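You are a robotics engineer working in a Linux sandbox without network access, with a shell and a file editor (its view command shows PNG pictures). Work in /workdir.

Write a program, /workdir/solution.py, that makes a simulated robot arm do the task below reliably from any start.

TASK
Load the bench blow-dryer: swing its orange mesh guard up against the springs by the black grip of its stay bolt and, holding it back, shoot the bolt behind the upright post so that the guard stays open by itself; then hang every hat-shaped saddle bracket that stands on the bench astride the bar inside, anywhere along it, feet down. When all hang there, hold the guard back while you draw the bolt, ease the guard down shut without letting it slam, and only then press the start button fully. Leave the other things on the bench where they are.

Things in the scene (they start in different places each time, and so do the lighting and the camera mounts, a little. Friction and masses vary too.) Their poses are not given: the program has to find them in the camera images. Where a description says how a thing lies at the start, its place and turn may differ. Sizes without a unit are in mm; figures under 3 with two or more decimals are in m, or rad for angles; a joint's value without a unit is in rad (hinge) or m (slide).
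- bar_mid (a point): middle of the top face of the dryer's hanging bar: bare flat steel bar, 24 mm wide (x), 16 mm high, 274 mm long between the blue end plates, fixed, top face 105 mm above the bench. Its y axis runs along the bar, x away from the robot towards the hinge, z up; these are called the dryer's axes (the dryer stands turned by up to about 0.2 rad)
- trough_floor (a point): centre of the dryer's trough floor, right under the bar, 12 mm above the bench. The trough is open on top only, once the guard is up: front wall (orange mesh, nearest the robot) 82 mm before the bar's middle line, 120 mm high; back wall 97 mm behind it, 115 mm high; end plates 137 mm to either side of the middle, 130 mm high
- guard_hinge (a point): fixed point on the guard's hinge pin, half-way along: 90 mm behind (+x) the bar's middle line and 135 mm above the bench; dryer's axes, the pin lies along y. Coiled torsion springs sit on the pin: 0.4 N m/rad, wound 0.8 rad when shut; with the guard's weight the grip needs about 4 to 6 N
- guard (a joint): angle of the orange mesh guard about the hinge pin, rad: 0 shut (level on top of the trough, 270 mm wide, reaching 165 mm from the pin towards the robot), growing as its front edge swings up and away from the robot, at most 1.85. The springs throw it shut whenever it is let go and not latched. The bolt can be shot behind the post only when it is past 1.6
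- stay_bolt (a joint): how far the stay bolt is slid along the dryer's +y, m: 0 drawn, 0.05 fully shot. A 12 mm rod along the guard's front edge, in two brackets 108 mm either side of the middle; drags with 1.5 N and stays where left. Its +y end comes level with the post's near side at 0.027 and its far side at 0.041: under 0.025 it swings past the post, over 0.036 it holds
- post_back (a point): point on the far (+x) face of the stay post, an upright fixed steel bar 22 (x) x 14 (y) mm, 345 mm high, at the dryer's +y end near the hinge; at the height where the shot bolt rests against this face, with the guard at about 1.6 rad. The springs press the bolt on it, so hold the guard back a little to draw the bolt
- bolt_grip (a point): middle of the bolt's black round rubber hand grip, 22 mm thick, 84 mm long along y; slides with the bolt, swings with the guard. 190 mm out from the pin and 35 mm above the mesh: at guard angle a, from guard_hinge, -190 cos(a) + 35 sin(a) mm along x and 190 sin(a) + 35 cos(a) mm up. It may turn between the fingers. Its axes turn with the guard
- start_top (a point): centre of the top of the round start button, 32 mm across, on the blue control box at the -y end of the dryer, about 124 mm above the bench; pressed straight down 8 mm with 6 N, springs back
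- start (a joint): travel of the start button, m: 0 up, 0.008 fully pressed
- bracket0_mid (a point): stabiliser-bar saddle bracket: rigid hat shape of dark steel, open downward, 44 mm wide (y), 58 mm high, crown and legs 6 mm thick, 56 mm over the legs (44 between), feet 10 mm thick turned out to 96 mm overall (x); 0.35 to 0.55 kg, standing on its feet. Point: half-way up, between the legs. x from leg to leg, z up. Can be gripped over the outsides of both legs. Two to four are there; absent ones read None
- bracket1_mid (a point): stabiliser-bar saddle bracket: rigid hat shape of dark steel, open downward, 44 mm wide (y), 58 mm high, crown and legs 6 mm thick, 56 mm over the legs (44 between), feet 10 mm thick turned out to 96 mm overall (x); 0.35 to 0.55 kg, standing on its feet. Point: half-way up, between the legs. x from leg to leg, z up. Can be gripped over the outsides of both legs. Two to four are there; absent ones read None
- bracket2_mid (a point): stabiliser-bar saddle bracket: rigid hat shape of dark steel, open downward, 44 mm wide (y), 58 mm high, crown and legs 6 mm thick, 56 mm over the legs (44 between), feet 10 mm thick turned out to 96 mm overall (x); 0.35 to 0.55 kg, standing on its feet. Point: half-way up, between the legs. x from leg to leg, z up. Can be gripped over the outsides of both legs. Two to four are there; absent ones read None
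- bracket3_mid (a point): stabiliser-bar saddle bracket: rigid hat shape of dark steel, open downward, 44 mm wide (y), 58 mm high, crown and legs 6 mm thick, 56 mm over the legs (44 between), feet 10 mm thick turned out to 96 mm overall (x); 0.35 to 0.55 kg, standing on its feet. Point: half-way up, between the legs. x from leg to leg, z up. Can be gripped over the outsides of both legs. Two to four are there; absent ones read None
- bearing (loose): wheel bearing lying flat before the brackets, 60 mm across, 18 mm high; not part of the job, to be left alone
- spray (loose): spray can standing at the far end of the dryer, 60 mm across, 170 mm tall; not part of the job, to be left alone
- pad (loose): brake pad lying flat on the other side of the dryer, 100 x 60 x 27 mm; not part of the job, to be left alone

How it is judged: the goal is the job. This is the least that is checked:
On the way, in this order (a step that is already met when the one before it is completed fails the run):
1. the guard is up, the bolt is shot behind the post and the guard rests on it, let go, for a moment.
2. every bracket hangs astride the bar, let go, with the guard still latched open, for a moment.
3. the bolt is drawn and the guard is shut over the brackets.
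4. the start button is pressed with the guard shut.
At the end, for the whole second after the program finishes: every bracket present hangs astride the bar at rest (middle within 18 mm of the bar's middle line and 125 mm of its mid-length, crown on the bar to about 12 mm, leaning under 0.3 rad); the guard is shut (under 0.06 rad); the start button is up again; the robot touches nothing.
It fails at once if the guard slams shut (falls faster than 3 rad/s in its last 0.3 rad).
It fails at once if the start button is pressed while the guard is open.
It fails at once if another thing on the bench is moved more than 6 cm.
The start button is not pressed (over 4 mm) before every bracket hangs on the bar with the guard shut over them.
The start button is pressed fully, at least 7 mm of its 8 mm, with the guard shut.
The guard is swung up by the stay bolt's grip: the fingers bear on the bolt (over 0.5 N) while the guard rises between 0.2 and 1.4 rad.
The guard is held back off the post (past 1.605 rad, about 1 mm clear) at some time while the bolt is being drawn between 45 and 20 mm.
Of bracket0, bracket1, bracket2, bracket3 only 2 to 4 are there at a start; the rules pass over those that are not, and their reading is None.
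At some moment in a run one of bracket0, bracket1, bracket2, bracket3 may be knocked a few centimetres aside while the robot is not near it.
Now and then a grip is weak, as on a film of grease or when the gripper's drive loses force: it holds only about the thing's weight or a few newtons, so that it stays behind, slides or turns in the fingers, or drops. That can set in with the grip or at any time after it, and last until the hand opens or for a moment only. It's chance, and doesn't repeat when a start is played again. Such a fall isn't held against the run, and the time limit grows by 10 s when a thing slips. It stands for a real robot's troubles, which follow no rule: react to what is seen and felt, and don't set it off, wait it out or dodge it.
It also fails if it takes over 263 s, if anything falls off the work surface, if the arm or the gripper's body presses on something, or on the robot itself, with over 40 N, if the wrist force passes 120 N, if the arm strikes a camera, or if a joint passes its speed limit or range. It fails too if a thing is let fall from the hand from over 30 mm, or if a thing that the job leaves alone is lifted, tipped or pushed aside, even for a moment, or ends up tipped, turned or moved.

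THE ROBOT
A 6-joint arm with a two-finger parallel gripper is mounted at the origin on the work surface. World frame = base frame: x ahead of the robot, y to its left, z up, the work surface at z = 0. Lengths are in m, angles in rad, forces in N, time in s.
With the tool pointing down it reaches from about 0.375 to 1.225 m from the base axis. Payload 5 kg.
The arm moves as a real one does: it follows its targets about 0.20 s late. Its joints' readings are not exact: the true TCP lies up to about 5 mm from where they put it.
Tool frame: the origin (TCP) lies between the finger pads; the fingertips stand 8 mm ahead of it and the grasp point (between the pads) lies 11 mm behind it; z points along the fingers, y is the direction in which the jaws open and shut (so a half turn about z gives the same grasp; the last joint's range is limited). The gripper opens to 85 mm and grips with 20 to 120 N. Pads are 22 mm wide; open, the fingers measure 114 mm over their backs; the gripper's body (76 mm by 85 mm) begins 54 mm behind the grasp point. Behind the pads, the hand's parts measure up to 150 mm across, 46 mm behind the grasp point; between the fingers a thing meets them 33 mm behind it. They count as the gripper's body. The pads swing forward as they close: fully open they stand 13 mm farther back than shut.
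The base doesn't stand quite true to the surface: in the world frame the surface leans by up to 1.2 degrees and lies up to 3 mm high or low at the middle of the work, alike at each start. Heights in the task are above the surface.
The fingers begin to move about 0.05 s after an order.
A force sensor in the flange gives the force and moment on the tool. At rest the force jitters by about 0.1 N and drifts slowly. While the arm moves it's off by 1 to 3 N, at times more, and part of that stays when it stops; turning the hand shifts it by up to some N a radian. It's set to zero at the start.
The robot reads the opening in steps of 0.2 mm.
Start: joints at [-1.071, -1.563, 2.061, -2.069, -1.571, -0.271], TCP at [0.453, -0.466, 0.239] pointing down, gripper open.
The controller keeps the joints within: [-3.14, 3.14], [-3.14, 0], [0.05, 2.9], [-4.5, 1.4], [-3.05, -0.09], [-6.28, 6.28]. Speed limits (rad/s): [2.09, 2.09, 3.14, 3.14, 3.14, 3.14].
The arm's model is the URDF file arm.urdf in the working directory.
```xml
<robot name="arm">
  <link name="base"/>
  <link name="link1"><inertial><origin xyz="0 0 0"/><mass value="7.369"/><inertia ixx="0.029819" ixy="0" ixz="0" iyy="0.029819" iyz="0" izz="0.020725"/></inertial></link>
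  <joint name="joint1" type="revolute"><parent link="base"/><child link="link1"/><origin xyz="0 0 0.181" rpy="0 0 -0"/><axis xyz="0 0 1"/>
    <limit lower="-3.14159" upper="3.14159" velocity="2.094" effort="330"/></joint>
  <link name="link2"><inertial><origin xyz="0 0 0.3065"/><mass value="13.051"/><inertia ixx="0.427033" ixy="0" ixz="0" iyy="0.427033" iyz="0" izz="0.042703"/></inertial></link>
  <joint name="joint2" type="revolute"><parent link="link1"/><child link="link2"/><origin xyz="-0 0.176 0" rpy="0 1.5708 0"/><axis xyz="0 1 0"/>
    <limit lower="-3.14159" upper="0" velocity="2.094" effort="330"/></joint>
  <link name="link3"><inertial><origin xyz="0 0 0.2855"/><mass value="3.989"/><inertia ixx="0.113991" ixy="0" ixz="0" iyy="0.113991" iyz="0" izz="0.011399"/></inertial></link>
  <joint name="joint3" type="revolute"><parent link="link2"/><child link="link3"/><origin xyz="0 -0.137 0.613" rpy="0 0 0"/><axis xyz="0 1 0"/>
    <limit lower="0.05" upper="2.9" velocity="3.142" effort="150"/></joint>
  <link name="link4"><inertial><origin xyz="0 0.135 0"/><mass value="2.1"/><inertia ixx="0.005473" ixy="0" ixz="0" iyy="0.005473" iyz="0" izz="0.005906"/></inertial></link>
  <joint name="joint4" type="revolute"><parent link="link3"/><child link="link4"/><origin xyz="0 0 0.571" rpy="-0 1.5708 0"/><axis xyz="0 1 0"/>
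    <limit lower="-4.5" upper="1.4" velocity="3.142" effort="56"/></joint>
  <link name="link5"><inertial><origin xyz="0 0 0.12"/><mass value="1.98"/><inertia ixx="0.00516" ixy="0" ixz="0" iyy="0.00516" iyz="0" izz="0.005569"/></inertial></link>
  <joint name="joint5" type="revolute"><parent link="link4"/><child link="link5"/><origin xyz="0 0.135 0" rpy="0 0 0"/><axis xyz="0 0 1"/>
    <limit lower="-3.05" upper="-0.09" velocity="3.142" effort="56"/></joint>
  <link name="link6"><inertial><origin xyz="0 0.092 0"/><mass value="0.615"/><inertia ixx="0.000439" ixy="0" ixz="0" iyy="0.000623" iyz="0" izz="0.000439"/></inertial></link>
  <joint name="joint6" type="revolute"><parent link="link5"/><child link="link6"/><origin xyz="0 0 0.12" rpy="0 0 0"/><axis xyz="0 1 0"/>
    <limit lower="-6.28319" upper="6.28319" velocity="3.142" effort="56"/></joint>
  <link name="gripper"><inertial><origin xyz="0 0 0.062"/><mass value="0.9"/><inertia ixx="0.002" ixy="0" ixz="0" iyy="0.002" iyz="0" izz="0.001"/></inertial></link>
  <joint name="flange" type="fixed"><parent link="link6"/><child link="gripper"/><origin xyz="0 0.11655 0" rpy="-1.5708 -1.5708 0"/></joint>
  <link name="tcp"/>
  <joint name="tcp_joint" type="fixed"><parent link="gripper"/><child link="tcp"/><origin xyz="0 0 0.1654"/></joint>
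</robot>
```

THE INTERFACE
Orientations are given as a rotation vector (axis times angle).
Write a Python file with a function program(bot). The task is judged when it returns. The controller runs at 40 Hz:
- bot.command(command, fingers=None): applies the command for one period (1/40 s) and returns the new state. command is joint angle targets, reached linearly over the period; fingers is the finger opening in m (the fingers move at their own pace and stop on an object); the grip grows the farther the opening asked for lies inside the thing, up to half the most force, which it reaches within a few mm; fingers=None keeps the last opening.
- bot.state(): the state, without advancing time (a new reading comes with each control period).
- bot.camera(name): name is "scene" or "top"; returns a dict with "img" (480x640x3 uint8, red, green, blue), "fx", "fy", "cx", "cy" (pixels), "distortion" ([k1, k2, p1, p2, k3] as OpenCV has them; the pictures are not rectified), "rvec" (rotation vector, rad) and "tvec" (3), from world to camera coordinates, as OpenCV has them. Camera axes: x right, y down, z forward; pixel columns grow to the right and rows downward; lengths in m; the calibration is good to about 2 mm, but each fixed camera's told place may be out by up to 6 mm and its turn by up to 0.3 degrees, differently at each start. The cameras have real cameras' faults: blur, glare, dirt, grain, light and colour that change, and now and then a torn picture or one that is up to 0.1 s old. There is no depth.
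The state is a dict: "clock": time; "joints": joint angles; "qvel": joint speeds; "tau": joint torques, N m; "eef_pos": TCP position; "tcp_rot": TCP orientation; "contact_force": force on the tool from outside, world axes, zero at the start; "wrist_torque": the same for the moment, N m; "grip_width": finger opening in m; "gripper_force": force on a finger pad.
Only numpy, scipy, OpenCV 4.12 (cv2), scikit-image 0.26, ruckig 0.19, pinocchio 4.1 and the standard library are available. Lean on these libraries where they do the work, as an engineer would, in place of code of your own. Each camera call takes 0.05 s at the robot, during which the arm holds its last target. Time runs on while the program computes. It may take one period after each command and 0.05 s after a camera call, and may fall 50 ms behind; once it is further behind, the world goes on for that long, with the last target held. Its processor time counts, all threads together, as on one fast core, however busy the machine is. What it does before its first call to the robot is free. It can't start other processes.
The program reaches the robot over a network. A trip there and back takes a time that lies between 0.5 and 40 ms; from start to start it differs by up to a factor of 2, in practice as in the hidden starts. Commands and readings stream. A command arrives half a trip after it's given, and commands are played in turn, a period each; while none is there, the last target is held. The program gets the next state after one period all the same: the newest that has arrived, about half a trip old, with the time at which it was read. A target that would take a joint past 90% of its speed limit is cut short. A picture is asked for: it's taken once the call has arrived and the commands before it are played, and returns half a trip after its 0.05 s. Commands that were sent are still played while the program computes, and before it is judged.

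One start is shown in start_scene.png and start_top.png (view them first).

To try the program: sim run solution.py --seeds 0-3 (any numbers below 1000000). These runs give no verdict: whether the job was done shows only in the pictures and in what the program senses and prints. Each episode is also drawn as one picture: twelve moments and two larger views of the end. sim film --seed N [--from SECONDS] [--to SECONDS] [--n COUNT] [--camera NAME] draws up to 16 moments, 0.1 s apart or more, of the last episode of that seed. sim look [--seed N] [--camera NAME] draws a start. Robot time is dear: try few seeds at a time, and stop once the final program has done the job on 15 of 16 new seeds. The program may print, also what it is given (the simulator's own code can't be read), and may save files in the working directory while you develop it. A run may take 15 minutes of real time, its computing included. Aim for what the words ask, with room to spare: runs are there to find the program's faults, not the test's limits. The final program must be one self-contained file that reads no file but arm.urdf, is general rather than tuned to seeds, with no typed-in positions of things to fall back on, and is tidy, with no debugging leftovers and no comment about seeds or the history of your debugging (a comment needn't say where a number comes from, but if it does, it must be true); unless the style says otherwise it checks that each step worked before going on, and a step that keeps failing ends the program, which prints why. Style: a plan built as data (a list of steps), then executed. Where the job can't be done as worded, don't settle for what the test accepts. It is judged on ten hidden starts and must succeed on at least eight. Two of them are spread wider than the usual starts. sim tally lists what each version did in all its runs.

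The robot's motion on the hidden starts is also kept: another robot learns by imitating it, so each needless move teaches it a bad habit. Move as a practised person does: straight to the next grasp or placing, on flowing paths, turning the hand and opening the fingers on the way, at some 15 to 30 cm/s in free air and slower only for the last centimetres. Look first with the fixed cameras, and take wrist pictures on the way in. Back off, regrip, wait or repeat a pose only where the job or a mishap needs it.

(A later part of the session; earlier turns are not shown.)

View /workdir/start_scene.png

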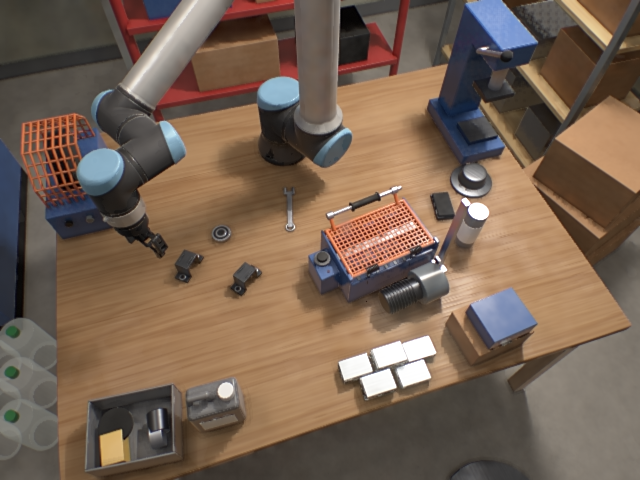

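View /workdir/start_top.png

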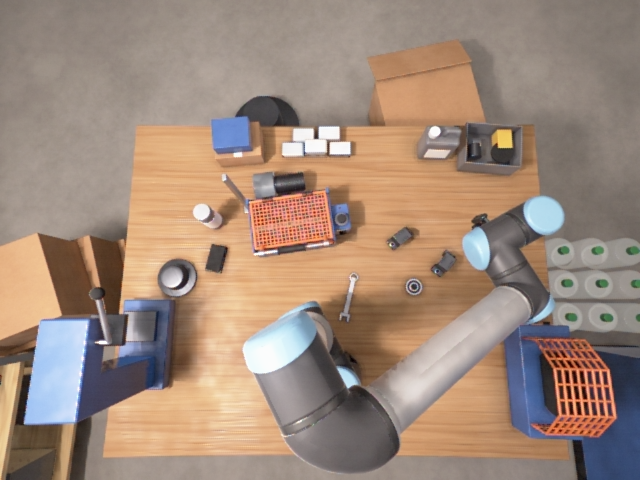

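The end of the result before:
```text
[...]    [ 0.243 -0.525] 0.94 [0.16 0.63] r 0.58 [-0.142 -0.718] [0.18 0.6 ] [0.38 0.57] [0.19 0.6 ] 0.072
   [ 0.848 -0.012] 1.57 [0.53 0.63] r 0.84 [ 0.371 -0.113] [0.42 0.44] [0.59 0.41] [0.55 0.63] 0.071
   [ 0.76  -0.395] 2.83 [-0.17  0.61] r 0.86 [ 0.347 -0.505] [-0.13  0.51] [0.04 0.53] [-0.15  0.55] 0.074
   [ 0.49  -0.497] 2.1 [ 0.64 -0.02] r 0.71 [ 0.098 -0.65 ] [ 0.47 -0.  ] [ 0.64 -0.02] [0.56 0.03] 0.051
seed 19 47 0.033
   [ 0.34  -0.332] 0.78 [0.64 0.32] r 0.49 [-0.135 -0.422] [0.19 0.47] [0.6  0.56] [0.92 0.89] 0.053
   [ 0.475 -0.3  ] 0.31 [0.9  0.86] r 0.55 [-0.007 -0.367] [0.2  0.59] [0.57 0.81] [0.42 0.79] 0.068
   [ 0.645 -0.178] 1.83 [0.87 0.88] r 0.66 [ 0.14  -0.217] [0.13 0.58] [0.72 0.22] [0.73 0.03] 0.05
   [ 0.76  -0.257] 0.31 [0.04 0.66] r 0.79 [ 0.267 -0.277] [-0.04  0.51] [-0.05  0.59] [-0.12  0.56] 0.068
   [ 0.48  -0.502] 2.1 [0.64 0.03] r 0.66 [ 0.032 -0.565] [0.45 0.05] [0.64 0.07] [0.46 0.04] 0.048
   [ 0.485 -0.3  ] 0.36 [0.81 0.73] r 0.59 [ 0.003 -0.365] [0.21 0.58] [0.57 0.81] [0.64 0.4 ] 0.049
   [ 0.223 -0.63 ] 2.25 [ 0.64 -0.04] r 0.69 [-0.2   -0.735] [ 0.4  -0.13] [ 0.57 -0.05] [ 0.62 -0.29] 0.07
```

```bash
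cd /workdir; cat > solution.py <<'E'
"""Load the bench blow-dryer: latch the guard open, hang the brackets, shut the guard, press start.

The dryer and the brackets are found by matching drawn models to both cameras' pictures. Touching the
bolt and the post then corrects the cameras' error across the bar. The job itself is the list of steps
in make_plan(). Lengths are in m, except in box() and disc(), which take mm.
"""
import itertools
import time
from collections import Counter, deque
from dataclasses import dataclass
from typing import Callable, NamedTuple

import cv2
import numpy as np
import pinocchio as pin
from scipy.ndimage import uniform_filter1d

cv2.setNumThreads(1)


class Failed(Exception):
    """The job cannot go on; the message says why."""


# ---------------------------------------------------------------- geometry

@dataclass
class Place:
    """Where a thing stands on the bench."""
    x: float
    y: float
    yaw: float

    @property
    def xy(self):
        return np.array([self.x, self.y])

    @property
    def axes(self):
        return pin.rpy.rpyToMatrix(0.0, 0.0, float(self.yaw))

    def world(self, local):
        return np.asarray(local) @ self.axes.T + (self.x, self.y, 0)

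    def local(self, world):
        return (np.asarray(world) - (self.x, self.y, 0)) @ self.axes


def box(xs, ys, zs):
    return np.array(list(itertools.product(xs, ys, zs))) / 1000


def disc(x, y, z, radius):
    t = np.linspace(0, 2 * np.pi, 12, endpoint=False)
    return np.c_[x + radius * np.cos(t), y + radius * np.sin(t), np.full(12, z)] / 1000


# The dryer, in its own axes, with the origin on the bench under the middle of the bar.
HINGE = np.array([0.090, 0.0, 0.135])
GRIP_Y = 0.010                      # middle of the grip at the start
BOLT_TRAVEL = 0.050
ON_POST, HELD_BACK = 1.60, 1.68     # guard angles
BUTTON = np.array([-0.012, -0.175, 0.124])
BUTTON_TRAVEL = 0.008
SEAT_RISE = 0.053                   # a hanging bracket is this much higher than a standing one
SLOTS = (0.095, 0.032, -0.032, -0.095)
ROD_WIDTH, BRACKET_WIDTH = 0.022, 0.056

CONTROL_BOX = box((-40, 45), (-205, -145), (0, 108))
OPEN_DRYER = [
    box((-86, -82), (-145, 145), (0, 120)), box((97, 101), (-145, 145), (0, 115)),          # walls
    box((-86, 101), (-147, -137), (0, 130)), box((-86, 101), (137, 147), (0, 130)),         # end plates
    CONTROL_BOX, box((-35, 11), (-198, -152), (0, 124)), box((101, 210), (-65, 125), (0, 120)),  # button, blower
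    box((84, 100), (-147, 147), (128, 304)), box((95, 141), (-120, 185), (295, 336)),       # guard, bolt
    box((102, 125), (159, 173), (0, 345)),                                                  # post
]
HAT = [box((-48, -22), (-22, 22), (0, 10)), box((22, 48), (-22, 22), (0, 10)),
       box((-28, -22), (-22, 22), (0, 58)), box((22, 28), (-22, 22), (0, 58)),
       box((-28, 28), (-22, 22), (52, 58))]


def grip_point(angle, y):
    """Middle of the bolt's grip with the guard at this angle."""
    c, s = np.cos(angle), np.sin(angle)
    return HINGE + (-0.190 * c + 0.035 * s, y, 0.190 * s + 0.035 * c)


# ---------------------------------------------------------------- seeing

CAMERAS = ("scene", "top")
WOOD, ORANGE, BLUE, HOLE = (205, 160, 115), (245, 150, 95), (100, 120, 185), (120, 65, 55)
BLACK, GREY, STEEL = (65, 65, 62), (120, 120, 118), (205, 205, 205)
MESH_TOP = 0.137
DRYER_LOOK = [  # convex parts and their colours, the lowest first
    (box((-84, 99), (-145, 145), (0, 125)), BLUE),
    (box((-85, -82), (-137, 137), (0, 120)), ORANGE),
    (CONTROL_BOX, BLUE),
    (disc(-12, -175, 114, 23), STEEL),
    (disc(-12, -175, 124, 16), GREY),
    (box((-79, 94), (-135, 135), (137,)), ORANGE),
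    *[(box((x - 3.5, x + 3.5), (y - 3.5, y + 3.5), (137,)), HOLE)
      for x in 7.5 + 13.15 * np.arange(-5, 6) for y in 13 * np.arange(-9.5, 10)],
    (box((83, 99), (-85, -52), (140,)), BLACK),
    (box((83, 99), (52, 85), (140,)), BLACK),
    (box((-106, -94), (-116, 135), (170,)), STEEL),
    (box((-111, -89), (-34, 54), (164, 176)), BLACK),
]
SHAPES = {  # convex parts, and the turn after which the shape repeats
    "standing": (HAT, np.pi),
    "bearing": ([np.vstack([disc(0, 0, 0, 30), disc(0, 0, 18, 30)])], 0.1),
}
SEEN = 0.74     # least correlation at which an outline counts as found


class View:
    """What one camera sees: the median of a few pictures, which drops grain and torn frames."""

    def __init__(self, shots):
        self.lens = shots[0]
        images = [shot["img"] for shot in shots]
        self.img = (np.median(images, axis=0) if len(images) > 1 else images[0]).astype(np.float32)
        self.rot = cv2.Rodrigues(np.asarray(self.lens["rvec"], float))[0]
        self.eye = -self.rot.T @ self.lens["tvec"]

    def plan(self, centre, half, z, res):
        """The picture laid on the level plane at height z; rows run along x and columns along y."""
        xs, ys = (np.arange(-round(h / res), round(h / res) + 1) * res for h in half)
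        grid = np.stack(np.broadcast_arrays(centre[0] + xs[:, None], centre[1] + ys, z), -1)
        cam = ((grid - self.eye) @ self.rot.T).astype(np.float32)
        u, v = cam[..., 0] / cam[..., 2], cam[..., 1] / cam[..., 2]
        k1, k2, p1, p2, k3 = map(float, self.lens["distortion"])
        r2 = u * u + v * v
        gain = 1 + r2 * (k1 + r2 * (k2 + r2 * k3))
        col = self.lens["fx"] * (u * gain + 2 * p1 * u * v + p2 * (r2 + 2 * u * u)) + self.lens["cx"]
        row = self.lens["fy"] * (v * gain + 2 * p2 * u * v + p1 * (r2 + 2 * v * v)) + self.lens["cy"]
        return cv2.remap(self.img, col.astype(np.float32), row.astype(np.float32), cv2.INTER_LINEAR,
                         borderMode=cv2.BORDER_REPLICATE)

    def draw(self, parts, place, half, z, res, background):
        """How convex parts standing at this place would look in plan(), centred on the place."""
        fine = 3
        n = [round(h / res) for h in half]
        canvas = np.empty(((2 * n[0] + 1) * fine, (2 * n[1] + 1) * fine, np.size(background)), np.uint8)
        canvas[:] = background
        rays = place.world(np.vstack([corners for corners, _ in parts])) - self.eye
        flat = self.eye[:2] + rays[:, :2] * (z - self.eye[2]) / rays[:, 2:]
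        pixels = (((flat - place.xy) / res + n) * fine + (fine - 1) / 2)[:, ::-1]
        pixels = np.round(pixels * 16).astype(np.int32)
        first = 0
        for corners, colour in parts:
            cv2.fillConvexPoly(canvas, cv2.convexHull(pixels[first:first + len(corners)]), colour, cv2.LINE_8, 4)
            first += len(corners)
        return cv2.resize(canvas.astype(np.float32), None, fx=1 / fine, fy=1 / fine, interpolation=cv2.INTER_AREA)


def peak(score, centre, res):
    """Cell and position of the highest value in a map that is centred on a given position."""
    cell = np.unravel_index(score.argmax(), score.shape)
    return cell, centre + (np.array(cell) - (np.array(score.shape) - 1) / 2) * res


def dryer_features(rgb, res):
    light, red, yellow = cv2.split(cv2.cvtColor(rgb / 255, cv2.COLOR_RGB2Lab))
    detail = light - cv2.GaussianBlur(light, (0, 0), 0.006 / res)
    detail /= np.sqrt(cv2.GaussianBlur(detail ** 2, (0, 0), 0.015 / res)) + 1
    return detail, red, yellow


def match_dryer(view, centre, reach, yaws, res):
    half = (0.15, 0.23)
    seen = dryer_features(view.plan(centre, np.add(half, reach), MESH_TOP, res), res)
    fits = []
    for yaw in yaws:
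        drawn = view.draw(DRYER_LOOK, Place(*centre, yaw), half, MESH_TOP, res, WOOD)
        model = dryer_features(cv2.GaussianBlur(drawn, (0, 0), 0.002 / res), res)
        score = sum(weight * cv2.matchTemplate(a, b, cv2.TM_CCOEFF_NORMED)
                    for weight, a, b in zip((0.5, 0.25, 0.25), seen, model))
        cell, xy = peak(score, centre, res)
        fits.append((float(score[cell]), Place(*xy, yaw)))
    return max(fits, key=lambda fit: fit[0])


def find_dryer(views):
    """The dryer's place, and for each view the shift that makes it agree; None if it is not seen."""
    for view in views:
        score, rough = match_dryer(view, np.array([0.57, 0.1]), (0.24, 0.36), np.arange(-8, 9) * 0.05, 0.003)
        if score > 0.45:
            break
    fits = [match_dryer(view, rough.xy, (0.03, 0.03), rough.yaw + np.arange(-4, 5) * 0.01, 0.0015) for view in views]
    good = [(place.x, place.y, place.yaw) for score, place in fits if score > 0.35]
    if not good:
        return None
    dryer = Place(*np.mean(good, axis=0))
    return dryer, [dryer.xy - place.xy if score > 0.35 else np.zeros(2) for score, place in fits]


class Sighting(NamedTuple):
    shape: str
    place: Place
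    score: float


class Outlines:
    """Maps of a part of the bench that tell steel from wood, one per view, and the shapes that fit them.

    The searches are generators, so that they can run a little at a time while the arm moves.
    """
    Z, RES, HALF = 0.03, 0.0025, 0.075
    RIM = cv2.getStructuringElement(cv2.MORPH_ELLIPSE, (13, 13))

    def __init__(self, views, centre, half):
        self.views = views
        self.maps = [self.greyness(view.plan(centre, half, self.Z, self.RES)) for view in views]
        self.corner = np.array(centre) - (np.array(self.maps[0].shape) - 1) / 2 * self.RES

    @staticmethod
    def greyness(rgb):
        """0 on wood, lit or shaded, and 1 on grey things, dull or shiny."""
        rgb = cv2.GaussianBlur(rgb, (0, 0), 0.8)
        warmth = (rgb[..., 0] - rgb[..., 2]) / (rgb[..., 0] + rgb[..., 2] + 20)
        small = cv2.resize(np.clip(warmth * 400, 0, 255), None, fx=0.25, fy=0.25, interpolation=cv2.INTER_AREA)
        wood = cv2.resize(cv2.medianBlur(small.astype(np.uint8), 23), warmth.shape[::-1]).astype(np.float32) / 400
        return np.clip(1 - warmth / np.maximum(wood, 0.04), 0, 1)

    def spots(self):
        """Positions of grey patches of about a bracket's size."""
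        found = []
        for grey in self.maps:
            blob = cv2.GaussianBlur(grey, (0, 0), 0.014 / self.RES) - cv2.GaussianBlur(grey, (0, 0), 0.04 / self.RES)
            peaks = (blob == cv2.dilate(blob, np.ones((21, 21)))) & (blob > 0.2)
            found += [(blob[tuple(cell)], self.corner + cell * self.RES) for cell in np.argwhere(peaks)]
            yield
        spots = []
        for _, xy in sorted(found, key=lambda spot: -spot[0]):
            if all(np.linalg.norm(xy - other) > 0.03 for other in spots):
                spots.append(xy)
        return spots

    def correlate(self, view, window, shape, place):
        """Correlation of the shape's outline and a rim round it with each part of the window."""
        parts = [(corners, 1) for corners in SHAPES[shape][0]]
        model = cv2.GaussianBlur(view.draw(parts, place, (self.HALF,) * 2, self.Z, self.RES, 0), (0, 0), 1.2)
        near = cv2.dilate((model > 0.5).astype(np.uint8), self.RIM).astype(np.float32)
        n = near.sum()
        model = (model - (model * near).sum() / n) * near
        product, total, squares = (cv2.matchTemplate(a, b, cv2.TM_CCORR)
                                   for a, b in ((window, model), (window, near), (window ** 2, near)))
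        return product / np.sqrt((squares - total ** 2 / n + 0.005 * n) * (model ** 2).sum())

    def search(self, shape, xy, reach, yaws):
        """Best fit within reach of xy. The clearer view decides, as the other may be hidden or dazzled."""
        cell = np.round((xy - self.corner) / self.RES)
        xy = self.corner + cell * self.RES
        size = 2 * (round(self.HALF / self.RES) + round(reach / self.RES)) + 1
        windows = [cv2.getRectSubPix(grey, (size, size), tuple(cell[::-1])) for grey in self.maps]
        fits = []
        for yaw in yaws:
            scores = np.array([self.correlate(view, window, shape, Place(*xy, yaw))
                               for view, window in zip(self.views, windows)])
            joint = (np.clip(scores, 0, 1) ** 6).sum(axis=0)
            best, at = peak(joint, xy, self.RES)
            fits.append((joint[best], Sighting(shape, Place(*at, yaw), scores.max(axis=0)[best])))
            yield
        return max(fits, key=lambda fit: fit[0])[1]

    def fit(self, shape, xy, reach=0.025):
        seen = yield from self.search(shape, xy, reach, np.arange(0, SHAPES[shape][1], np.pi / 10))
        if shape != "bearing" and seen.score > 0.65:
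            seen = yield from self.search(shape, seen.place.xy, 0.005, seen.place.yaw + np.arange(-3, 4) * 0.05)
        return seen


def find_brackets(views, dryer):
    """All brackets within reach on the control box's side of the dryer."""
    outlines = Outlines(views, (0.55, -0.25), (0.42, 0.47))
    yield
    found = []
    for xy in (yield from outlines.spots()):
        x, y, _ = dryer.local((*xy, 0))
        on_dryer = -0.1 < x < 0.11 and y > -0.15 or -0.04 < x < 0.05 and y > -0.21
        if on_dryer or y > -0.06 or not 0.35 < np.linalg.norm(xy) < 0.92:
            continue
        seen = yield from outlines.fit("standing", xy)
        if seen.score > SEEN and seen.score > (yield from outlines.fit("bearing", xy)).score:
            found.append(seen)
    brackets = []
    for seen in sorted(found, key=lambda s: -s.score):
        if all(np.linalg.norm(seen.place.xy - other.place.xy) > 0.04 for other in brackets):
            brackets.append(seen)
    return brackets


class Task:
    """A generator that is worked through in spare time."""

    def __init__(self, generator):
        self.generator, self.done, self.value = generator, False, None

    def work(self, seconds):
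        end = time.process_time() + seconds
        try:
            while not self.done and time.process_time() < end:
                next(self.generator)
        except StopIteration as stop:
            self.done, self.value = True, stop.value

    def result(self):
        self.work(np.inf)
        return self.value


# ---------------------------------------------------------------- the arm
# A pose is (x, y, z, yaw, pitch, lean) of the grasp point. At yaw 0 the jaws open along x; pitch then
# points the fingers towards +x and lean points them towards +y.

PERIOD = 1 / 40
GRASP_POINT = 0.011     # behind the TCP
FINGERTIP = 0.019       # ahead of the grasp point, with the fingers shut
HAND_DOWN = np.array([[0.0, 1, 0], [1, 0, 0], [0, 0, -1]])
POSE_SCALE = np.array([1, 1, 1, 0.2, 0.25, 0.25])   # path length per m or rad
FAST, NEAR, TOUCH = 0.30, 0.10, 0.012               # speeds
ACCELERATION = 0.9
BUMP = 25.0             # force that stops a move which should meet nothing

MODEL = pin.buildModelFromUrdf("arm.urdf")
DATA = MODEL.createData()
TCP = MODEL.getFrameId("tcp")


def rotation(pose):
    return pin.rpy.rpyToMatrix(pose[5], -pose[4], pose[3]) @ HAND_DOWN


def make_pose(point, yaw, pitch=0.0, lean=0.0, near=None):
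    """A pose; of the two that give the same grasp, the one whose yaw is closer to near."""
    turns = 0 if near is None else round((near - yaw) / np.pi)
    sign = -1 if turns % 2 else 1
    return np.r_[point, yaw + turns * np.pi, sign * pitch, sign * lean]


def shifted(pose, by):
    return pose + np.r_[by, 0, 0, 0]


def backed(pose, distance):
    """The pose drawn back along the fingers."""
    return shifted(pose, -distance * rotation(pose)[:, 2])


def at_height(pose, z):
    return np.r_[pose[:2], z, pose[3:]]


def forward(q):
    pin.framesForwardKinematics(MODEL, DATA, q)
    frame = DATA.oMf[TCP]
    return frame.translation - GRASP_POINT * frame.rotation[:, 2], frame.rotation.copy()


def inverse(pose, q):
    rot = rotation(pose)
    tcp = pose[:3] + GRASP_POINT * rot[:, 2]
    for _ in range(30):
        pin.framesForwardKinematics(MODEL, DATA, q)
        frame = DATA.oMf[TCP]
        error = np.r_[tcp - frame.translation, pin.log3(rot @ frame.rotation.T)]
        if np.abs(error).max() < 1e-5:
            return q
        step = np.linalg.solve(pin.computeFrameJacobian(MODEL, DATA, q, TCP, pin.LOCAL_WORLD_ALIGNED), error)
        q = q + step / max(1, np.abs(step).max() / 0.4)
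    return None


class Via(NamedTuple):
    pose: np.ndarray
    speed: float = FAST     # on the way to this pose
    blend: float = 0.0      # the corner here is rounded from this far away


def curve(start, vias, spacing):
    """Evenly spaced poses along the rounded path through the vias, and the speed allowed at each."""
    points = np.array([start] + [via.pose for via in vias]) * POSE_SCALE
    legs = np.diff(points, axis=0)
    lengths = np.linalg.norm(legs, axis=1) + 1e-9
    blends = np.r_[0, [via.blend for via in vias[:-1]], 0]
    share = np.minimum(1, lengths / (blends[:-1] + blends[1:] + 1e-12))
    knots, speeds = [points[0]], [vias[0].speed]
    for i in range(1, len(vias)):
        before = points[i] - legs[i - 1] / lengths[i - 1] * blends[i] * share[i - 1]
        after = points[i] + legs[i] / lengths[i] * blends[i] * share[i]
        for t in np.linspace(0, 1, 41):
            knots.append((1 - t) ** 2 * before + 2 * t * (1 - t) * points[i] + t * t * after)
            speeds.append(vias[i - 1].speed + t * (vias[i].speed - vias[i - 1].speed))
    knots, speeds = np.array(knots + [points[-1]]), speeds + [vias[-1].speed]
    along = np.r_[0, np.cumsum(np.linalg.norm(np.diff(knots, axis=0), axis=1) + 1e-9)]
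    s = np.linspace(0, along[-1], max(3, int(along[-1] / spacing) + 2))
    return np.column_stack([np.interp(s, along, k) for k in knots.T]) / POSE_SCALE, np.interp(s, along, speeds)


def trajectory(start, vias):
    """One pose per control period along the path, from rest to rest."""
    poses, speed = curve(start, vias, 0.001)
    steps = np.diff(poses * POSE_SCALE, axis=0)
    ds = np.linalg.norm(steps, axis=1).mean() + 1e-9
    bend = uniform_filter1d(np.linalg.norm(np.diff(steps, axis=0), axis=1), 7) / ds ** 2
    squared = np.r_[0, np.minimum(speed[1:-1] ** 2, ACCELERATION / (bend + 1e-9)), 0]
    ramp = 2 * ACCELERATION * ds * np.arange(len(poses))
    squared = np.minimum.accumulate(squared - ramp) + ramp
    squared = np.minimum.accumulate((squared + ramp)[::-1])[::-1] - ramp
    speed = np.sqrt(np.maximum(squared, 0))
    clock = np.r_[0, np.cumsum(2 * ds / (speed[1:] + speed[:-1] + 1e-9))]
    ticks = np.arange(0, clock[-1] + 2 * PERIOD, PERIOD)
    samples = np.column_stack([np.interp(ticks, clock, p) for p in poses.T])
    return uniform_filter1d(samples, 3, axis=0, mode="nearest")


class Arm:
    def __init__(self, bot):
        self.bot, self.state = bot, bot.state()
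        self.q = np.array(self.state["joints"])
        point, rot = forward(self.q)
        lean, pitch, yaw = pin.rpy.matrixToRpy(rot @ HAND_DOWN.T)
        self.pose = np.r_[point, yaw, -pitch, lean]
        self.opening = 0.085
        self.tasks = []

    @property
    def force(self):
        return np.array(self.state["contact_force"])

    @property
    def width(self):
        return self.state["grip_width"]

    @property
    def point(self):
        """Where the grasp point is; it trails the commanded pose."""
        return forward(np.array(self.state["joints"]))[0]

    def tick(self, pose=None):
        if pose is not None:
            q = inverse(pose, self.q)
            if q is None:
                raise Failed(f"the arm cannot reach {np.round(pose[:3], 3)}")
            self.q, self.pose = q, pose
        self.state = self.bot.command(self.q, fingers=self.opening)
        self.tasks = [task for task in self.tasks if not task.done]
        if self.tasks:
            self.tasks[-1].work(0.012)

    def wait(self, seconds, until=lambda: False):
        for _ in range(round(seconds / PERIOD)):
            if until():
                break
            self.tick()

    def meanwhile(self, generator):
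        self.tasks.append(Task(generator))
        return self.tasks[-1]

    def settle(self, within=0.002):
        self.wait(0.6, lambda: np.linalg.norm(self.point - self.pose[:3]) < within)

    def move(self, vias, watch=lambda: None, give=None, bump=BUMP):
        """Follow the path. Returns None at its end, or what watch() reported, or "bump".

        A report of "touch" or "bump" stops the arm where it is; any other brakes it along the path.
        give() is a speed by which the path yields to the forces on the hand.
        """
        poses = trajectory(self.pose, vias)
        rest, offset = self.force, np.zeros(3)
        for i, pose in enumerate(poses):
            if give:
                offset = offset + give() * PERIOD
            self.tick(shifted(pose, offset))
            event = watch() or ("bump" if np.linalg.norm(self.force - rest) > bump else None)
            if event in ("touch", "bump"):
                trail = poses[max(0, i - 20):i + 1]
                behind = np.linalg.norm(trail[:, :3] + offset - self.point, axis=1).argmin()
                self.tick(np.r_[self.point, trail[behind, 3:]])
            elif event:
                for at in i + np.cumsum(np.linspace(0.9, 0.1, 9)):
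                    self.tick(shifted(np.array([np.interp(at, range(len(poses)), p) for p in poses.T]), offset))
            if event:
                return event
        return None

    def feel(self, direction, force, armed):
        """A watch for move(): "touch" when, from the time armed() holds, this much force opposes the direction."""
        recent = deque(maxlen=4)

        def watch():
            against = -self.force @ direction
            if recent and armed():
                return "touch" if against - np.median(recent) > force else None
            recent.append(against)
        return watch

    def open_to(self, opening, clear):
        self.opening = opening
        self.wait(1.0, lambda: self.width > clear)


# ---------------------------------------------------------------- clearance

def balls(xs, ys, zs, radius):
    return np.c_[box(xs, ys, zs), np.full(len(xs) * len(ys) * len(zs), radius / 1000)]


ARM_BALLS = {   # by joint frame
    3: balls((0,), (0,), range(270, 572, 50), 52),
    4: balls((0,), range(-25, 136, 40), (0,), 55),
    5: balls((0,), (0,), range(-30, 131, 40), 55),
    6: balls((0,), range(-20, 101, 40), (0,), 50),
}
HAND_BALLS = np.vstack([    # from the grasp point, in the tool's axes
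    balls((0,), (0,), (-135, -100), 45), balls((-25, 25), (-30, 0, 30), (-67,), 13),
    balls((-8, 8), (-63, 63), (-46,), 12), balls((-8, 8), (-50, 50), (-70,), 12),
    balls((-4, 4), (-49, 49), (-22, 0), 8),
])


def clearance(poses, q, obstacles):
    """Least gap between the arm along these poses and the obstacles, each a (Place, boxes) pair."""
    spheres = []
    for pose in poses:
        q = inverse(pose, q)
        if q is None or np.any(q < MODEL.lowerPositionLimit + 0.1) or np.any(q > MODEL.upperPositionLimit - 0.1):
            return -np.inf
        frames = [(DATA.oMi[j].rotation, DATA.oMi[j].translation, b) for j, b in ARM_BALLS.items()]
        for rot, origin, b in frames + [(rotation(pose), pose[:3], HAND_BALLS)]:
            spheres.append(np.c_[b[:, :3] @ rot.T + origin, b[:, 3]])
    spheres = np.vstack(spheres)
    gaps = []
    for place, boxes in obstacles:
        centres = place.local(spheres[:, :3])
        for corners in boxes:
            outside = np.maximum(np.maximum(corners.min(axis=0) - centres, centres - corners.max(axis=0)), 0)
            gaps.append((np.linalg.norm(outside, axis=1) - spheres[:, 3]).min())
    return min(gaps)


# ---------------------------------------------------------------- the job

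class Step(NamedTuple):
    """action(job, *args) returns None when it has worked, or steps to be done next."""
    name: str
    action: Callable
    args: tuple = ()


class Mishap(Exception):
    """A step has not worked; the steps given with it make up for that."""

    def __init__(self, why, *steps):
        super().__init__(why)
        self.steps = steps


class Job:
    """What is known about the scene, and the arm that works in it."""

    def __init__(self, bot):
        self.arm = Arm(bot)
        self.dryer = None
        self.shifts = [np.zeros(2) for _ in CAMERAS]
        self.brackets = []      # places of those still on the bench
        self.surveys = []       # searches for brackets, not yet taken in
        self.slots = []
        self.hung = []
        self.grip_y = GRIP_Y
        self.guard = 0.0

    def look(self, frames=1, cameras=CAMERAS):
        views = []
        for name, shift in zip(cameras, self.shifts):
            views.append(View([self.arm.bot.camera(name) for _ in range(frames)]))
            views[-1].eye[:2] += shift
        return views

    def correct(self, dx):
        """Touch has shown the dryer to be dx farther along its x axis than the cameras put it."""
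        shift = dx * self.dryer.axes[:2, 0]
        self.dryer = Place(*(self.dryer.xy + shift), self.dryer.yaw)

    def pose(self, local, pitch=0.0, lean=0.0, near=None):
        """A pose given in the dryer's axes."""
        near = self.arm.pose[3] if near is None else near
        return make_pose(self.dryer.world(local), self.dryer.yaw, pitch, lean, near)

    def obstacles(self, but=None):
        hung = [box((-48, 48), (y * 1000 - 22, y * 1000 + 22), (53, 111)) for y in self.hung]
        return [(self.dryer, OPEN_DRYER + hung)] + [(b, HAT) for b in self.brackets if b is not but]


def survey(job):
    views = job.look(3)
    found = find_dryer(views)
    if found is None:
        raise Mishap("the dryer is not seen", SURVEY)
    job.dryer, job.shifts = found
    for view, shift in zip(views, job.shifts):
        view.eye[:2] += shift
    job.surveys.append(job.arm.meanwhile(find_brackets(views, job.dryer)))


# The guard. The hand pitches with it, so that a finger, not friction, bears the springs' pull.

ROD_OPENING, ROD_GRIP = 0.060, 0.0205
PITCH_SHUT, PITCH_OPEN = 0.55, -0.40


def on_grip(job, angle, y=None):
    pitch = np.interp(angle, (0, ON_POST), (PITCH_SHUT, PITCH_OPEN))
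    return job.pose(grip_point(angle, job.grip_y if y is None else y), pitch)


def yielding(job, direction, rate=0.0004, slack=4.0):
    """A give for Arm.move(): yield along direction() to forces beyond the slack."""
    def give():
        axis = direction()
        push = job.arm.force @ axis
        return axis * np.clip(rate * (push - np.clip(push, -slack, slack)), -0.02, 0.02)
    return give


def radial(job):
    out = (job.dryer.local(job.arm.point) - HINGE) * (1, 0, 1)
    return job.dryer.axes @ out / np.linalg.norm(out)


def take_grip(job, angle):
    arm = job.arm
    target = on_grip(job, angle)
    vias = [Via(backed(target, 0.065), FAST, 0.045), Via(target, NEAR)]
    here = job.dryer.local(arm.pose[:3])
    if angle > 0 and here[2] < 0.3:
        vias = [Via(at_height(arm.pose, 0.16), 0.2, 0.03), Via(job.pose((-0.01, job.grip_y, 0.41)), FAST, 0.09),
                Via(backed(target, 0.085), FAST, 0.05), vias[1]]
    else:
        arm.opening = ROD_OPENING

    def narrow():
        if arm.point[2] > 0.16:
            arm.opening = ROD_OPENING
    if arm.move(vias, narrow):
        raise Failed("the hand met something on its way to the bolt's grip")
    arm.settle(0.004)
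    arm.opening = ROD_GRIP
    across = job.dryer.axes[:, 0]
    rest = arm.force
    for i in range(60):
        push = (arm.force - rest) @ rotation(arm.pose)[:, 1] * np.sign(rotation(arm.pose)[:, 1] @ across)
        speed = np.clip(0.0008 * (push - np.clip(push, -3, 3)), -0.03, 0.03)
        arm.tick(shifted(arm.pose, across * speed * PERIOD))
        if arm.width < ROD_WIDTH + 0.001 and abs(push) < 6 and arm.state["gripper_force"] > 5:
            break
    print("grip", i, arm.width, arm.state["gripper_force"], (arm.pose - target)[:3] @ across)
    if abs(arm.width - ROD_WIDTH) > 0.004:
        arm.open_to(ROD_OPENING, 0.05)
        arm.move([Via(backed(arm.pose, 0.06), NEAR)])
        raise Mishap("the fingers missed the bolt's grip", Step("take the grip", take_grip, (angle,)))
    job.correct((arm.pose - target)[:3] @ across)
    job.guard = angle


def arc(job, end, speed):
    angles = np.linspace(job.guard, end, 2 + int(abs(end - job.guard) / 0.15))[1:]
    return [Via(on_grip(job, a), speed, 0.02) for a in angles]


def swing_up(job):
    if job.arm.move(arc(job, HELD_BACK, 0.25), give=yielding(job, lambda: radial(job)), bump=50):
        raise Failed("the guard jammed")
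    job.guard = HELD_BACK


def slide_bolt(job, sign, free):
    """Slide the bolt to its stop; it is sure to run free for the distance given."""
    arm = job.arm
    along = sign * job.dryer.axes[:, 1]
    start = arm.pose
    watch = arm.feel(along, 6.0, lambda: (arm.point - start[:3]) @ along > 0.02)
    event = arm.move([Via(shifted(start, along * free), NEAR), Via(shifted(start, along * (BOLT_TRAVEL + 0.006)), 0.018)],
                     watch, bump=50)
    travel = (arm.pose - start)[:3] @ along
    print("slide", event, travel)
    job.grip_y += sign * travel


def rest_on_post(job):
    arm = job.arm
    towards = -job.dryer.axes[:, 0]
    ease = -0.0007 * job.dryer.axes[:, 1]
    start = arm.pose
    def to(angle):
        return shifted(start, ease + job.dryer.axes @ (grip_point(angle, 0) - grip_point(HELD_BACK, 0)))
    watch = arm.feel(towards, 7.0, lambda: (arm.point - start[:3]) @ towards > 0.004)
    event = arm.move([Via(to(ON_POST + 0.035), 0.05), Via(to(ON_POST - 0.05), TOUCH)], watch, bump=50)
    error = job.dryer.local(arm.pose[:3]) - grip_point(ON_POST, job.grip_y)
    print("post", event, error)
    if event != "touch":
        raise Failed("the bolt is not behind the post")
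    job.correct(error[0] + error[2] * np.tan(PITCH_OPEN))
    job.guard = ON_POST


def let_go_of_grip(job):
    job.arm.open_to(ROD_OPENING, 0.04)


def hold_back(job):
    job.arm.move(arc(job, HELD_BACK, NEAR), give=yielding(job, lambda: radial(job)), bump=50)
    job.guard = HELD_BACK


def ease_shut(job):
    arm = job.arm
    vias = arc(job, ON_POST - 0.04, 0.04)
    job.guard = ON_POST - 0.04
    vias += arc(job, 0.3, 0.25)
    job.guard = 0.3
    vias += arc(job, 0.03, NEAR) + [Via(on_grip(job, -0.04), TOUCH)]
    watch = arm.feel(np.array([0, 0, -1.0]), 7.0, lambda: arm.point[2] < grip_point(0.05, 0)[2])
    event = arm.move(vias, watch, give=yielding(job, lambda: radial(job)), bump=50)
    print("shut", event, job.dryer.local(arm.pose[:3]) - grip_point(0, job.grip_y))
    job.guard = 0.0


def press_start(job):
    arm = job.arm
    tip = BUTTON + (0, 0, FINGERTIP)
    bottom = tip[2] - BUTTON_TRAVEL
    above = job.pose(tip + (0, 0, 0.08))
    vias = [Via(backed(arm.pose, 0.07), 0.2, 0.04), Via(above, FAST, 0.05), Via(at_height(above, tip[2] + 0.002), NEAR),
            Via(at_height(above, bottom + 0.003), 0.03), Via(at_height(above, bottom - 0.006), 0.007)]
    start = arm.point
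    feel = arm.feel(np.array([0, 0, -1.0]), 13.0, lambda: arm.point[2] < tip[2] + 0.006)

    def watch():
        if np.linalg.norm(arm.point - start) > 0.045:
            arm.opening = 0.0
        return feel()
    event = arm.move(vias, watch)
    print("press", event, arm.pose[2] - bottom)
    arm.wait(0.2)
    arm.move([Via(at_height(above, tip[2] + 0.05), 0.2)], bump=np.inf)
    arm.settle()


# The brackets.

GRASP_Z, CARRY_Z, EMPTY_Z = 0.039, 0.215, 0.185
HANG_X = -0.002         # a little off the bar's middle, to leave the hand room at the open guard
LEANS = (0.0, 0.2, -0.2, 0.35, -0.35, 0.5, -0.5, 0.65, -0.65)
DETOURS = ([], [(-0.015, -0.17)], [(0.0, -0.25)], [(-0.02, -0.2), (0.1, -0.29)])     # round the guard's edge
ROOM = 0.015


def crossing(job, inner, outer, detour, z):
    """Poses between one over the trough and one over the bench; the hand turns once it is past the guard."""
    points = [job.dryer.world((x, y, z)) for x, y in detour]
    return [np.r_[p, inner[3:] if i == 0 and len(points) == 1 and detour[0][1] > -0.2 else (inner[3:] + outer[3:]) / 2 if i else inner[3:]]
            for i, p in enumerate(points)]


def route(job, candidates, start, q, obstacles):
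    """The first of the candidate paths that has room, or else the roomiest; and its clearance."""
    best = (-np.inf, None)
    for vias in candidates:
        poses = curve(start, vias, 0.02)[0]
        outside = [p for p in poses if abs(job.dryer.local(p[:3])[0]) > 0.012 or job.dryer.local(p[:3])[1] < -0.11 or p[2] > 0.17]
        gap = clearance(outside, q, obstacles)
        if gap > best[0]:
            best = (gap, vias)
        if gap > ROOM:
            break
    return best


def plan_fetch(job, bracket, grasp):
    arm = job.arm
    here = job.dryer.local(arm.pose[:3])
    if here[2] > 0.3:
        leave = [Via(backed(arm.pose, 0.07), 0.2, 0.04)]
        inner = job.pose((here[0], here[1], here[2] + 0.07))
        ways = [[], [job.pose((0.08, -0.22, 0.39))], [job.pose((0.15, -0.3, 0.39))]]
    else:
        inner = shifted(at_height(arm.pose, EMPTY_Z), -0.012 * job.dryer.axes[:, 0])
        leave = [Via(at_height(arm.pose, 0.135), 0.2, 0.01), Via(inner, FAST, 0.045)]
        ways = [crossing(job, inner, grasp, d, EMPTY_Z) for d in DETOURS]
    arrive = [Via(at_height(grasp, 0.165), FAST, 0.08), Via(at_height(grasp, 0.07), 0.2), Via(grasp, NEAR)]
    return route(job, (leave + [Via(p, FAST, 0.08) for p in way] + arrive for way in ways), arm.pose, arm.q, job.obstacles(bracket))


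def plan_carry(job, bracket, grasp, q):
    lean = grasp[5]
    near = grasp[3]
    seat = job.pose((HANG_X, job.slots[0], grasp[2] + SEAT_RISE), near=near)
    seat[5] = lean
    if rotation(seat)[:, 2] @ job.dryer.axes[:, 1] < -0.25:
        seat[3] += np.pi * np.sign(near - seat[3])
    inner = shifted(at_height(seat, CARRY_Z), -0.012 * job.dryer.axes[:, 0])
    leave = [Via(at_height(grasp, 0.06), NEAR), Via(at_height(grasp, CARRY_Z), FAST, 0.1)]
    arrive = [Via(inner, FAST, 0.045), Via(at_height(seat, seat[2] + 0.07), 0.2, 0.01), Via(at_height(seat, seat[2] + 0.004), NEAR),
              Via(at_height(seat, seat[2] - 0.008), TOUCH)]
    ways = (crossing(job, inner, grasp, d, CARRY_Z)[::-1] for d in DETOURS)
    return route(job, (leave + [Via(p, FAST, 0.08) for p in way] + arrive for way in ways), grasp, q, job.obstacles(bracket))


def plan_bracket(job, bracket):
    """The most upright grasp that leaves the arm room on both ways."""
    best = (-np.inf, None, None)
    for lean in LEANS:
        grasp = make_pose((bracket.x, bracket.y, GRASP_Z + 0.008 * abs(lean)), bracket.yaw, 0.0, lean, job.arm.pose[3])
        gap = clearance([grasp], job.arm.q, job.obstacles(bracket))
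        if gap <= best[0]:
            continue
        fetch_gap, fetch = plan_fetch(job, bracket, grasp)
        carry_gap, carry = plan_carry(job, bracket, grasp, inverse(grasp, job.arm.q))
        gap = min(fetch_gap, carry_gap)
        if gap > best[0] + 0.002:
            best = (gap, fetch, carry)
        if gap > ROOM:
            break
    print("plan", job.dryer.local((*bracket.xy, 0)).round(3), round(best[0], 4), best[1][-1].pose[5], len(best[1]), len(best[2]))
    return best[1:]


def list_brackets(job):
    job.brackets = [s.place for s in job.surveys.pop(0).result()]
    job.brackets.sort(key=lambda b: np.linalg.norm(job.dryer.local((*b.xy, 0)) - (0.15, -0.14, 0)))
    job.slots = list(SLOTS if len(job.brackets) > 3 else SLOTS[1:] + SLOTS[:1])
    return [Step("hang a bracket", hang, (b,)) for b in job.brackets]


def hang(job, bracket):
    arm = job.arm
    fetch, carry = plan_bracket(job, bracket)
    start = arm.point

    def watch():
        if np.linalg.norm(arm.point - start) > 0.15:
            arm.opening = 0.085
    if arm.move(fetch, watch):
        raise Failed("bump")
    arm.settle(0.004)
    arm.opening = BRACKET_WIDTH - 0.008
    arm.wait(0.8, lambda: arm.state["gripper_force"] > 30 and arm.width < BRACKET_WIDTH + 0.003)
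    print("grasp", arm.width, arm.state["gripper_force"], arm.force.round(1))
    seat = carry[-1].pose[2] + 0.008
    feel = arm.feel(np.array([0, 0, -1.0]), 6.0, lambda: np.linalg.norm(arm.point[:2] - carry[-1].pose[:2]) < 0.004 and arm.point[2] < seat + 0.06)
    event = arm.move(carry, feel, bump=40)
    print("seat", event, arm.pose[2] - seat, arm.width)
    arm.open_to(0.074, 0.066)
    job.brackets.remove(bracket)
    job.hung.append(job.slots.pop(0))


SURVEY = Step("look over the bench", survey)


def make_plan():
    return [
        SURVEY,
        Step("take the grip", take_grip, (0.0,)),
        Step("swing the guard up", swing_up),
        Step("shoot the bolt", slide_bolt, (1, 0.034)),
        Step("rest the bolt on the post", rest_on_post),
        Step("let go of the grip", let_go_of_grip),
        Step("list the brackets", list_brackets),
        Step("take the grip", take_grip, (ON_POST,)),
        Step("hold the guard back", hold_back),
        Step("draw the bolt", slide_bolt, (-1, 0.044)),
        Step("ease the guard shut", ease_shut),
        Step("let go of the grip", let_go_of_grip),
        Step("press start", press_start),
    ]


def program(bot):
    job, plan, mishaps = Job(bot), deque(make_plan()), Counter()
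    while plan:
        step = plan.popleft()
        print(f"{job.arm.state['clock']:5.1f} s  {step.name}")
        try:
            following = step.action(job, *step.args) or ()
        except Mishap as mishap:
            print(f"         {mishap}")
            mishaps[step.name] += 1
            following = mishap.steps
            if mishaps[step.name] > 4:
                print(f"stopped: '{step.name}' keeps failing")
                return
        except Failed as failure:
            print(f"stopped at '{step.name}': {failure}")
            return
        plan.extendleft(reversed(following))
    print("done")
E
cat > dev/wrap.py <<'E'

_program = program
def program(bot):
    import pickle
    class B:
        log=[];pics=[];name='/workdir/dev/logs/l%d.pkl'%(time.time()*1000)
        def state(s): return bot.state()
        def camera(s,n):
            c=bot.camera(n);s.pics.append((s.log[-1]['clock'] if s.log else 0,n,c));return c
        def command(s,q,fingers=None):
            st=bot.command(q,fingers=fingers);r=dict(st,q=np.array(q),f=fingers);s.log.append(r);pickle.dump(r,s.f);s.f.flush();return st
    b=B();b.f=open(b.name,'wb')
    try: _program(b)
    finally: pickle.dump(b.pics,open(b.name+'.pics','wb'))
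E
cat > dev/run.sh <<'E'
#!/bin/bash
cd /workdir; mkdir -p dev/logs; cat solution.py dev/wrap.py > dev/logged.py
for s in "$@"; do sim run dev/logged.py --seeds $s; f=$(ls -t dev/logs/l*.pkl | head -1); mv $f dev/logs/s$s.pkl; [ -f $f.pics ] && mv $f.pics dev/logs/s$s.pics; done; true
E
chmod +x dev/run.sh
cat > dev/plot.py <<'E'
import sys,pickle,numpy as np,cv2
def load(s):
    L=[];f=open(f'/workdir/dev/logs/s{s}.pkl','rb')
    try:
        while 1:L.append(pickle.load(f))
    except Exception:pass
    return {k:np.array([r[k] for r in L]) for k in L[0]}
if __name__=='__main__':
    L=load(sys.argv[1]);t=L['clock'];a,b=(map(float,sys.argv[2:4])) if len(sys.argv)>2 else (0,t[-1])
    m=(t>=a)&(t<=b);v=np.linalg.norm(np.gradient(L['eef_pos'],axis=0),axis=1)/np.maximum(np.gradient(t),1e-3)
    rows=[('force',L['contact_force']),('torque',L['wrist_torque']),('width,cmd mm / gripF',np.c_[L['grip_width']*1e3,L['f']*1e3,L['gripper_force']]),('speed',v[:,None]),('pos',L['eef_pos'])]
    W,H=1800,230;im=np.full((H*len(rows),W,3),255,np.uint8)
    for i,(n,Y) in enumerate(rows):
        Y=Y[m];lo,hi=Y.min(),Y.max()+1e-9;X=(t[m]-a)/(b-a)*(W-60)+50
        for tt in np.arange(np.ceil(a),b,1 if b-a>5 else .25):
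            x=int((tt-a)/(b-a)*(W-60)+50);cv2.line(im,(x,i*H),(x,i*H+H),(225,)*3);cv2.putText(im,'%g'%tt,(x,i*H+H-3),0,.35,(0,0,0))
        for y in np.linspace(lo,hi,5):
            py=int(i*H+H-15-(y-lo)/(hi-lo)*(H-30));cv2.line(im,(50,py),(W,py),(225,)*3);cv2.putText(im,'%.3g'%y,(0,py),0,.4,(0,0,0))
        for k,c in zip(range(Y.shape[1]),[(0,0,220),(0,160,0),(220,0,0)]):
            cv2.polylines(im,[np.c_[X,i*H+H-15-(Y[:,k]-lo)/(hi-lo)*(H-30)].astype(np.int32)],False,c,1,cv2.LINE_AA)
        cv2.putText(im,n,(60,i*H+15),0,.5,(0,0,0))
    cv2.imwrite('/workdir/dev/z.png',im)
E
dev/run.sh 1; python dev/plot.py 1
```

```text
seed 1: ran (7.11 s, 0.57 s of it while the program computed)
  peaks (forces smoothed over 0.04 s; joint_speed as a share of its limit): {'wrist_N': 76.78, 'joint_speed': 0.61}
  printed:
      0.0 s  look over the bench
      0.0 s  take the grip
    grip 23 0.021004 22.798469066619873 0.001804606680438452
      5.1 s  swing the guard up
    stopped at 'swing the guard up': the guard jammed
seed 1 drawn, picture: /workdir/pics/film_25_1.png
1 run
```

View /workdir/dev/z.png

```bash
cd /workdir; sim film --seed 1 --from 4 --to 7.1 --n 6
```

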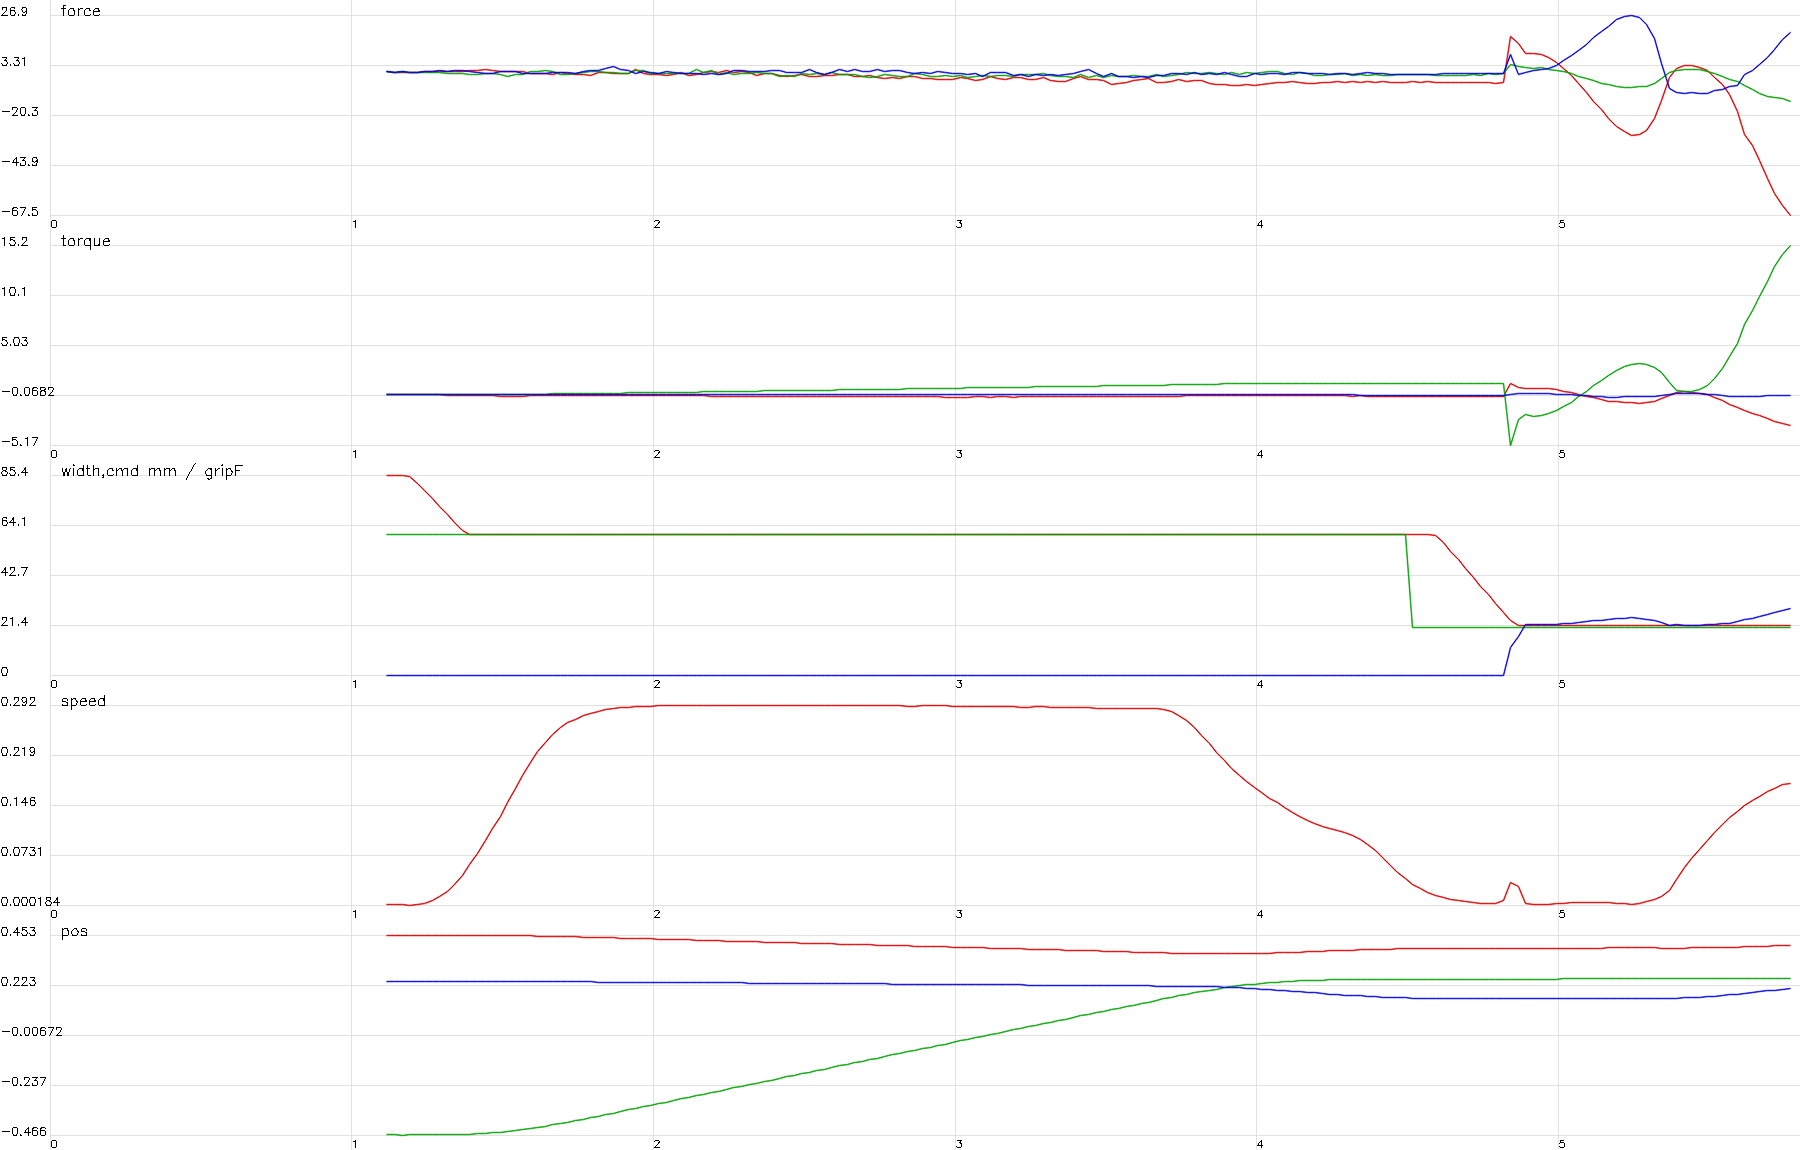

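```text
picture: /workdir/pics/part_0_1.png
```

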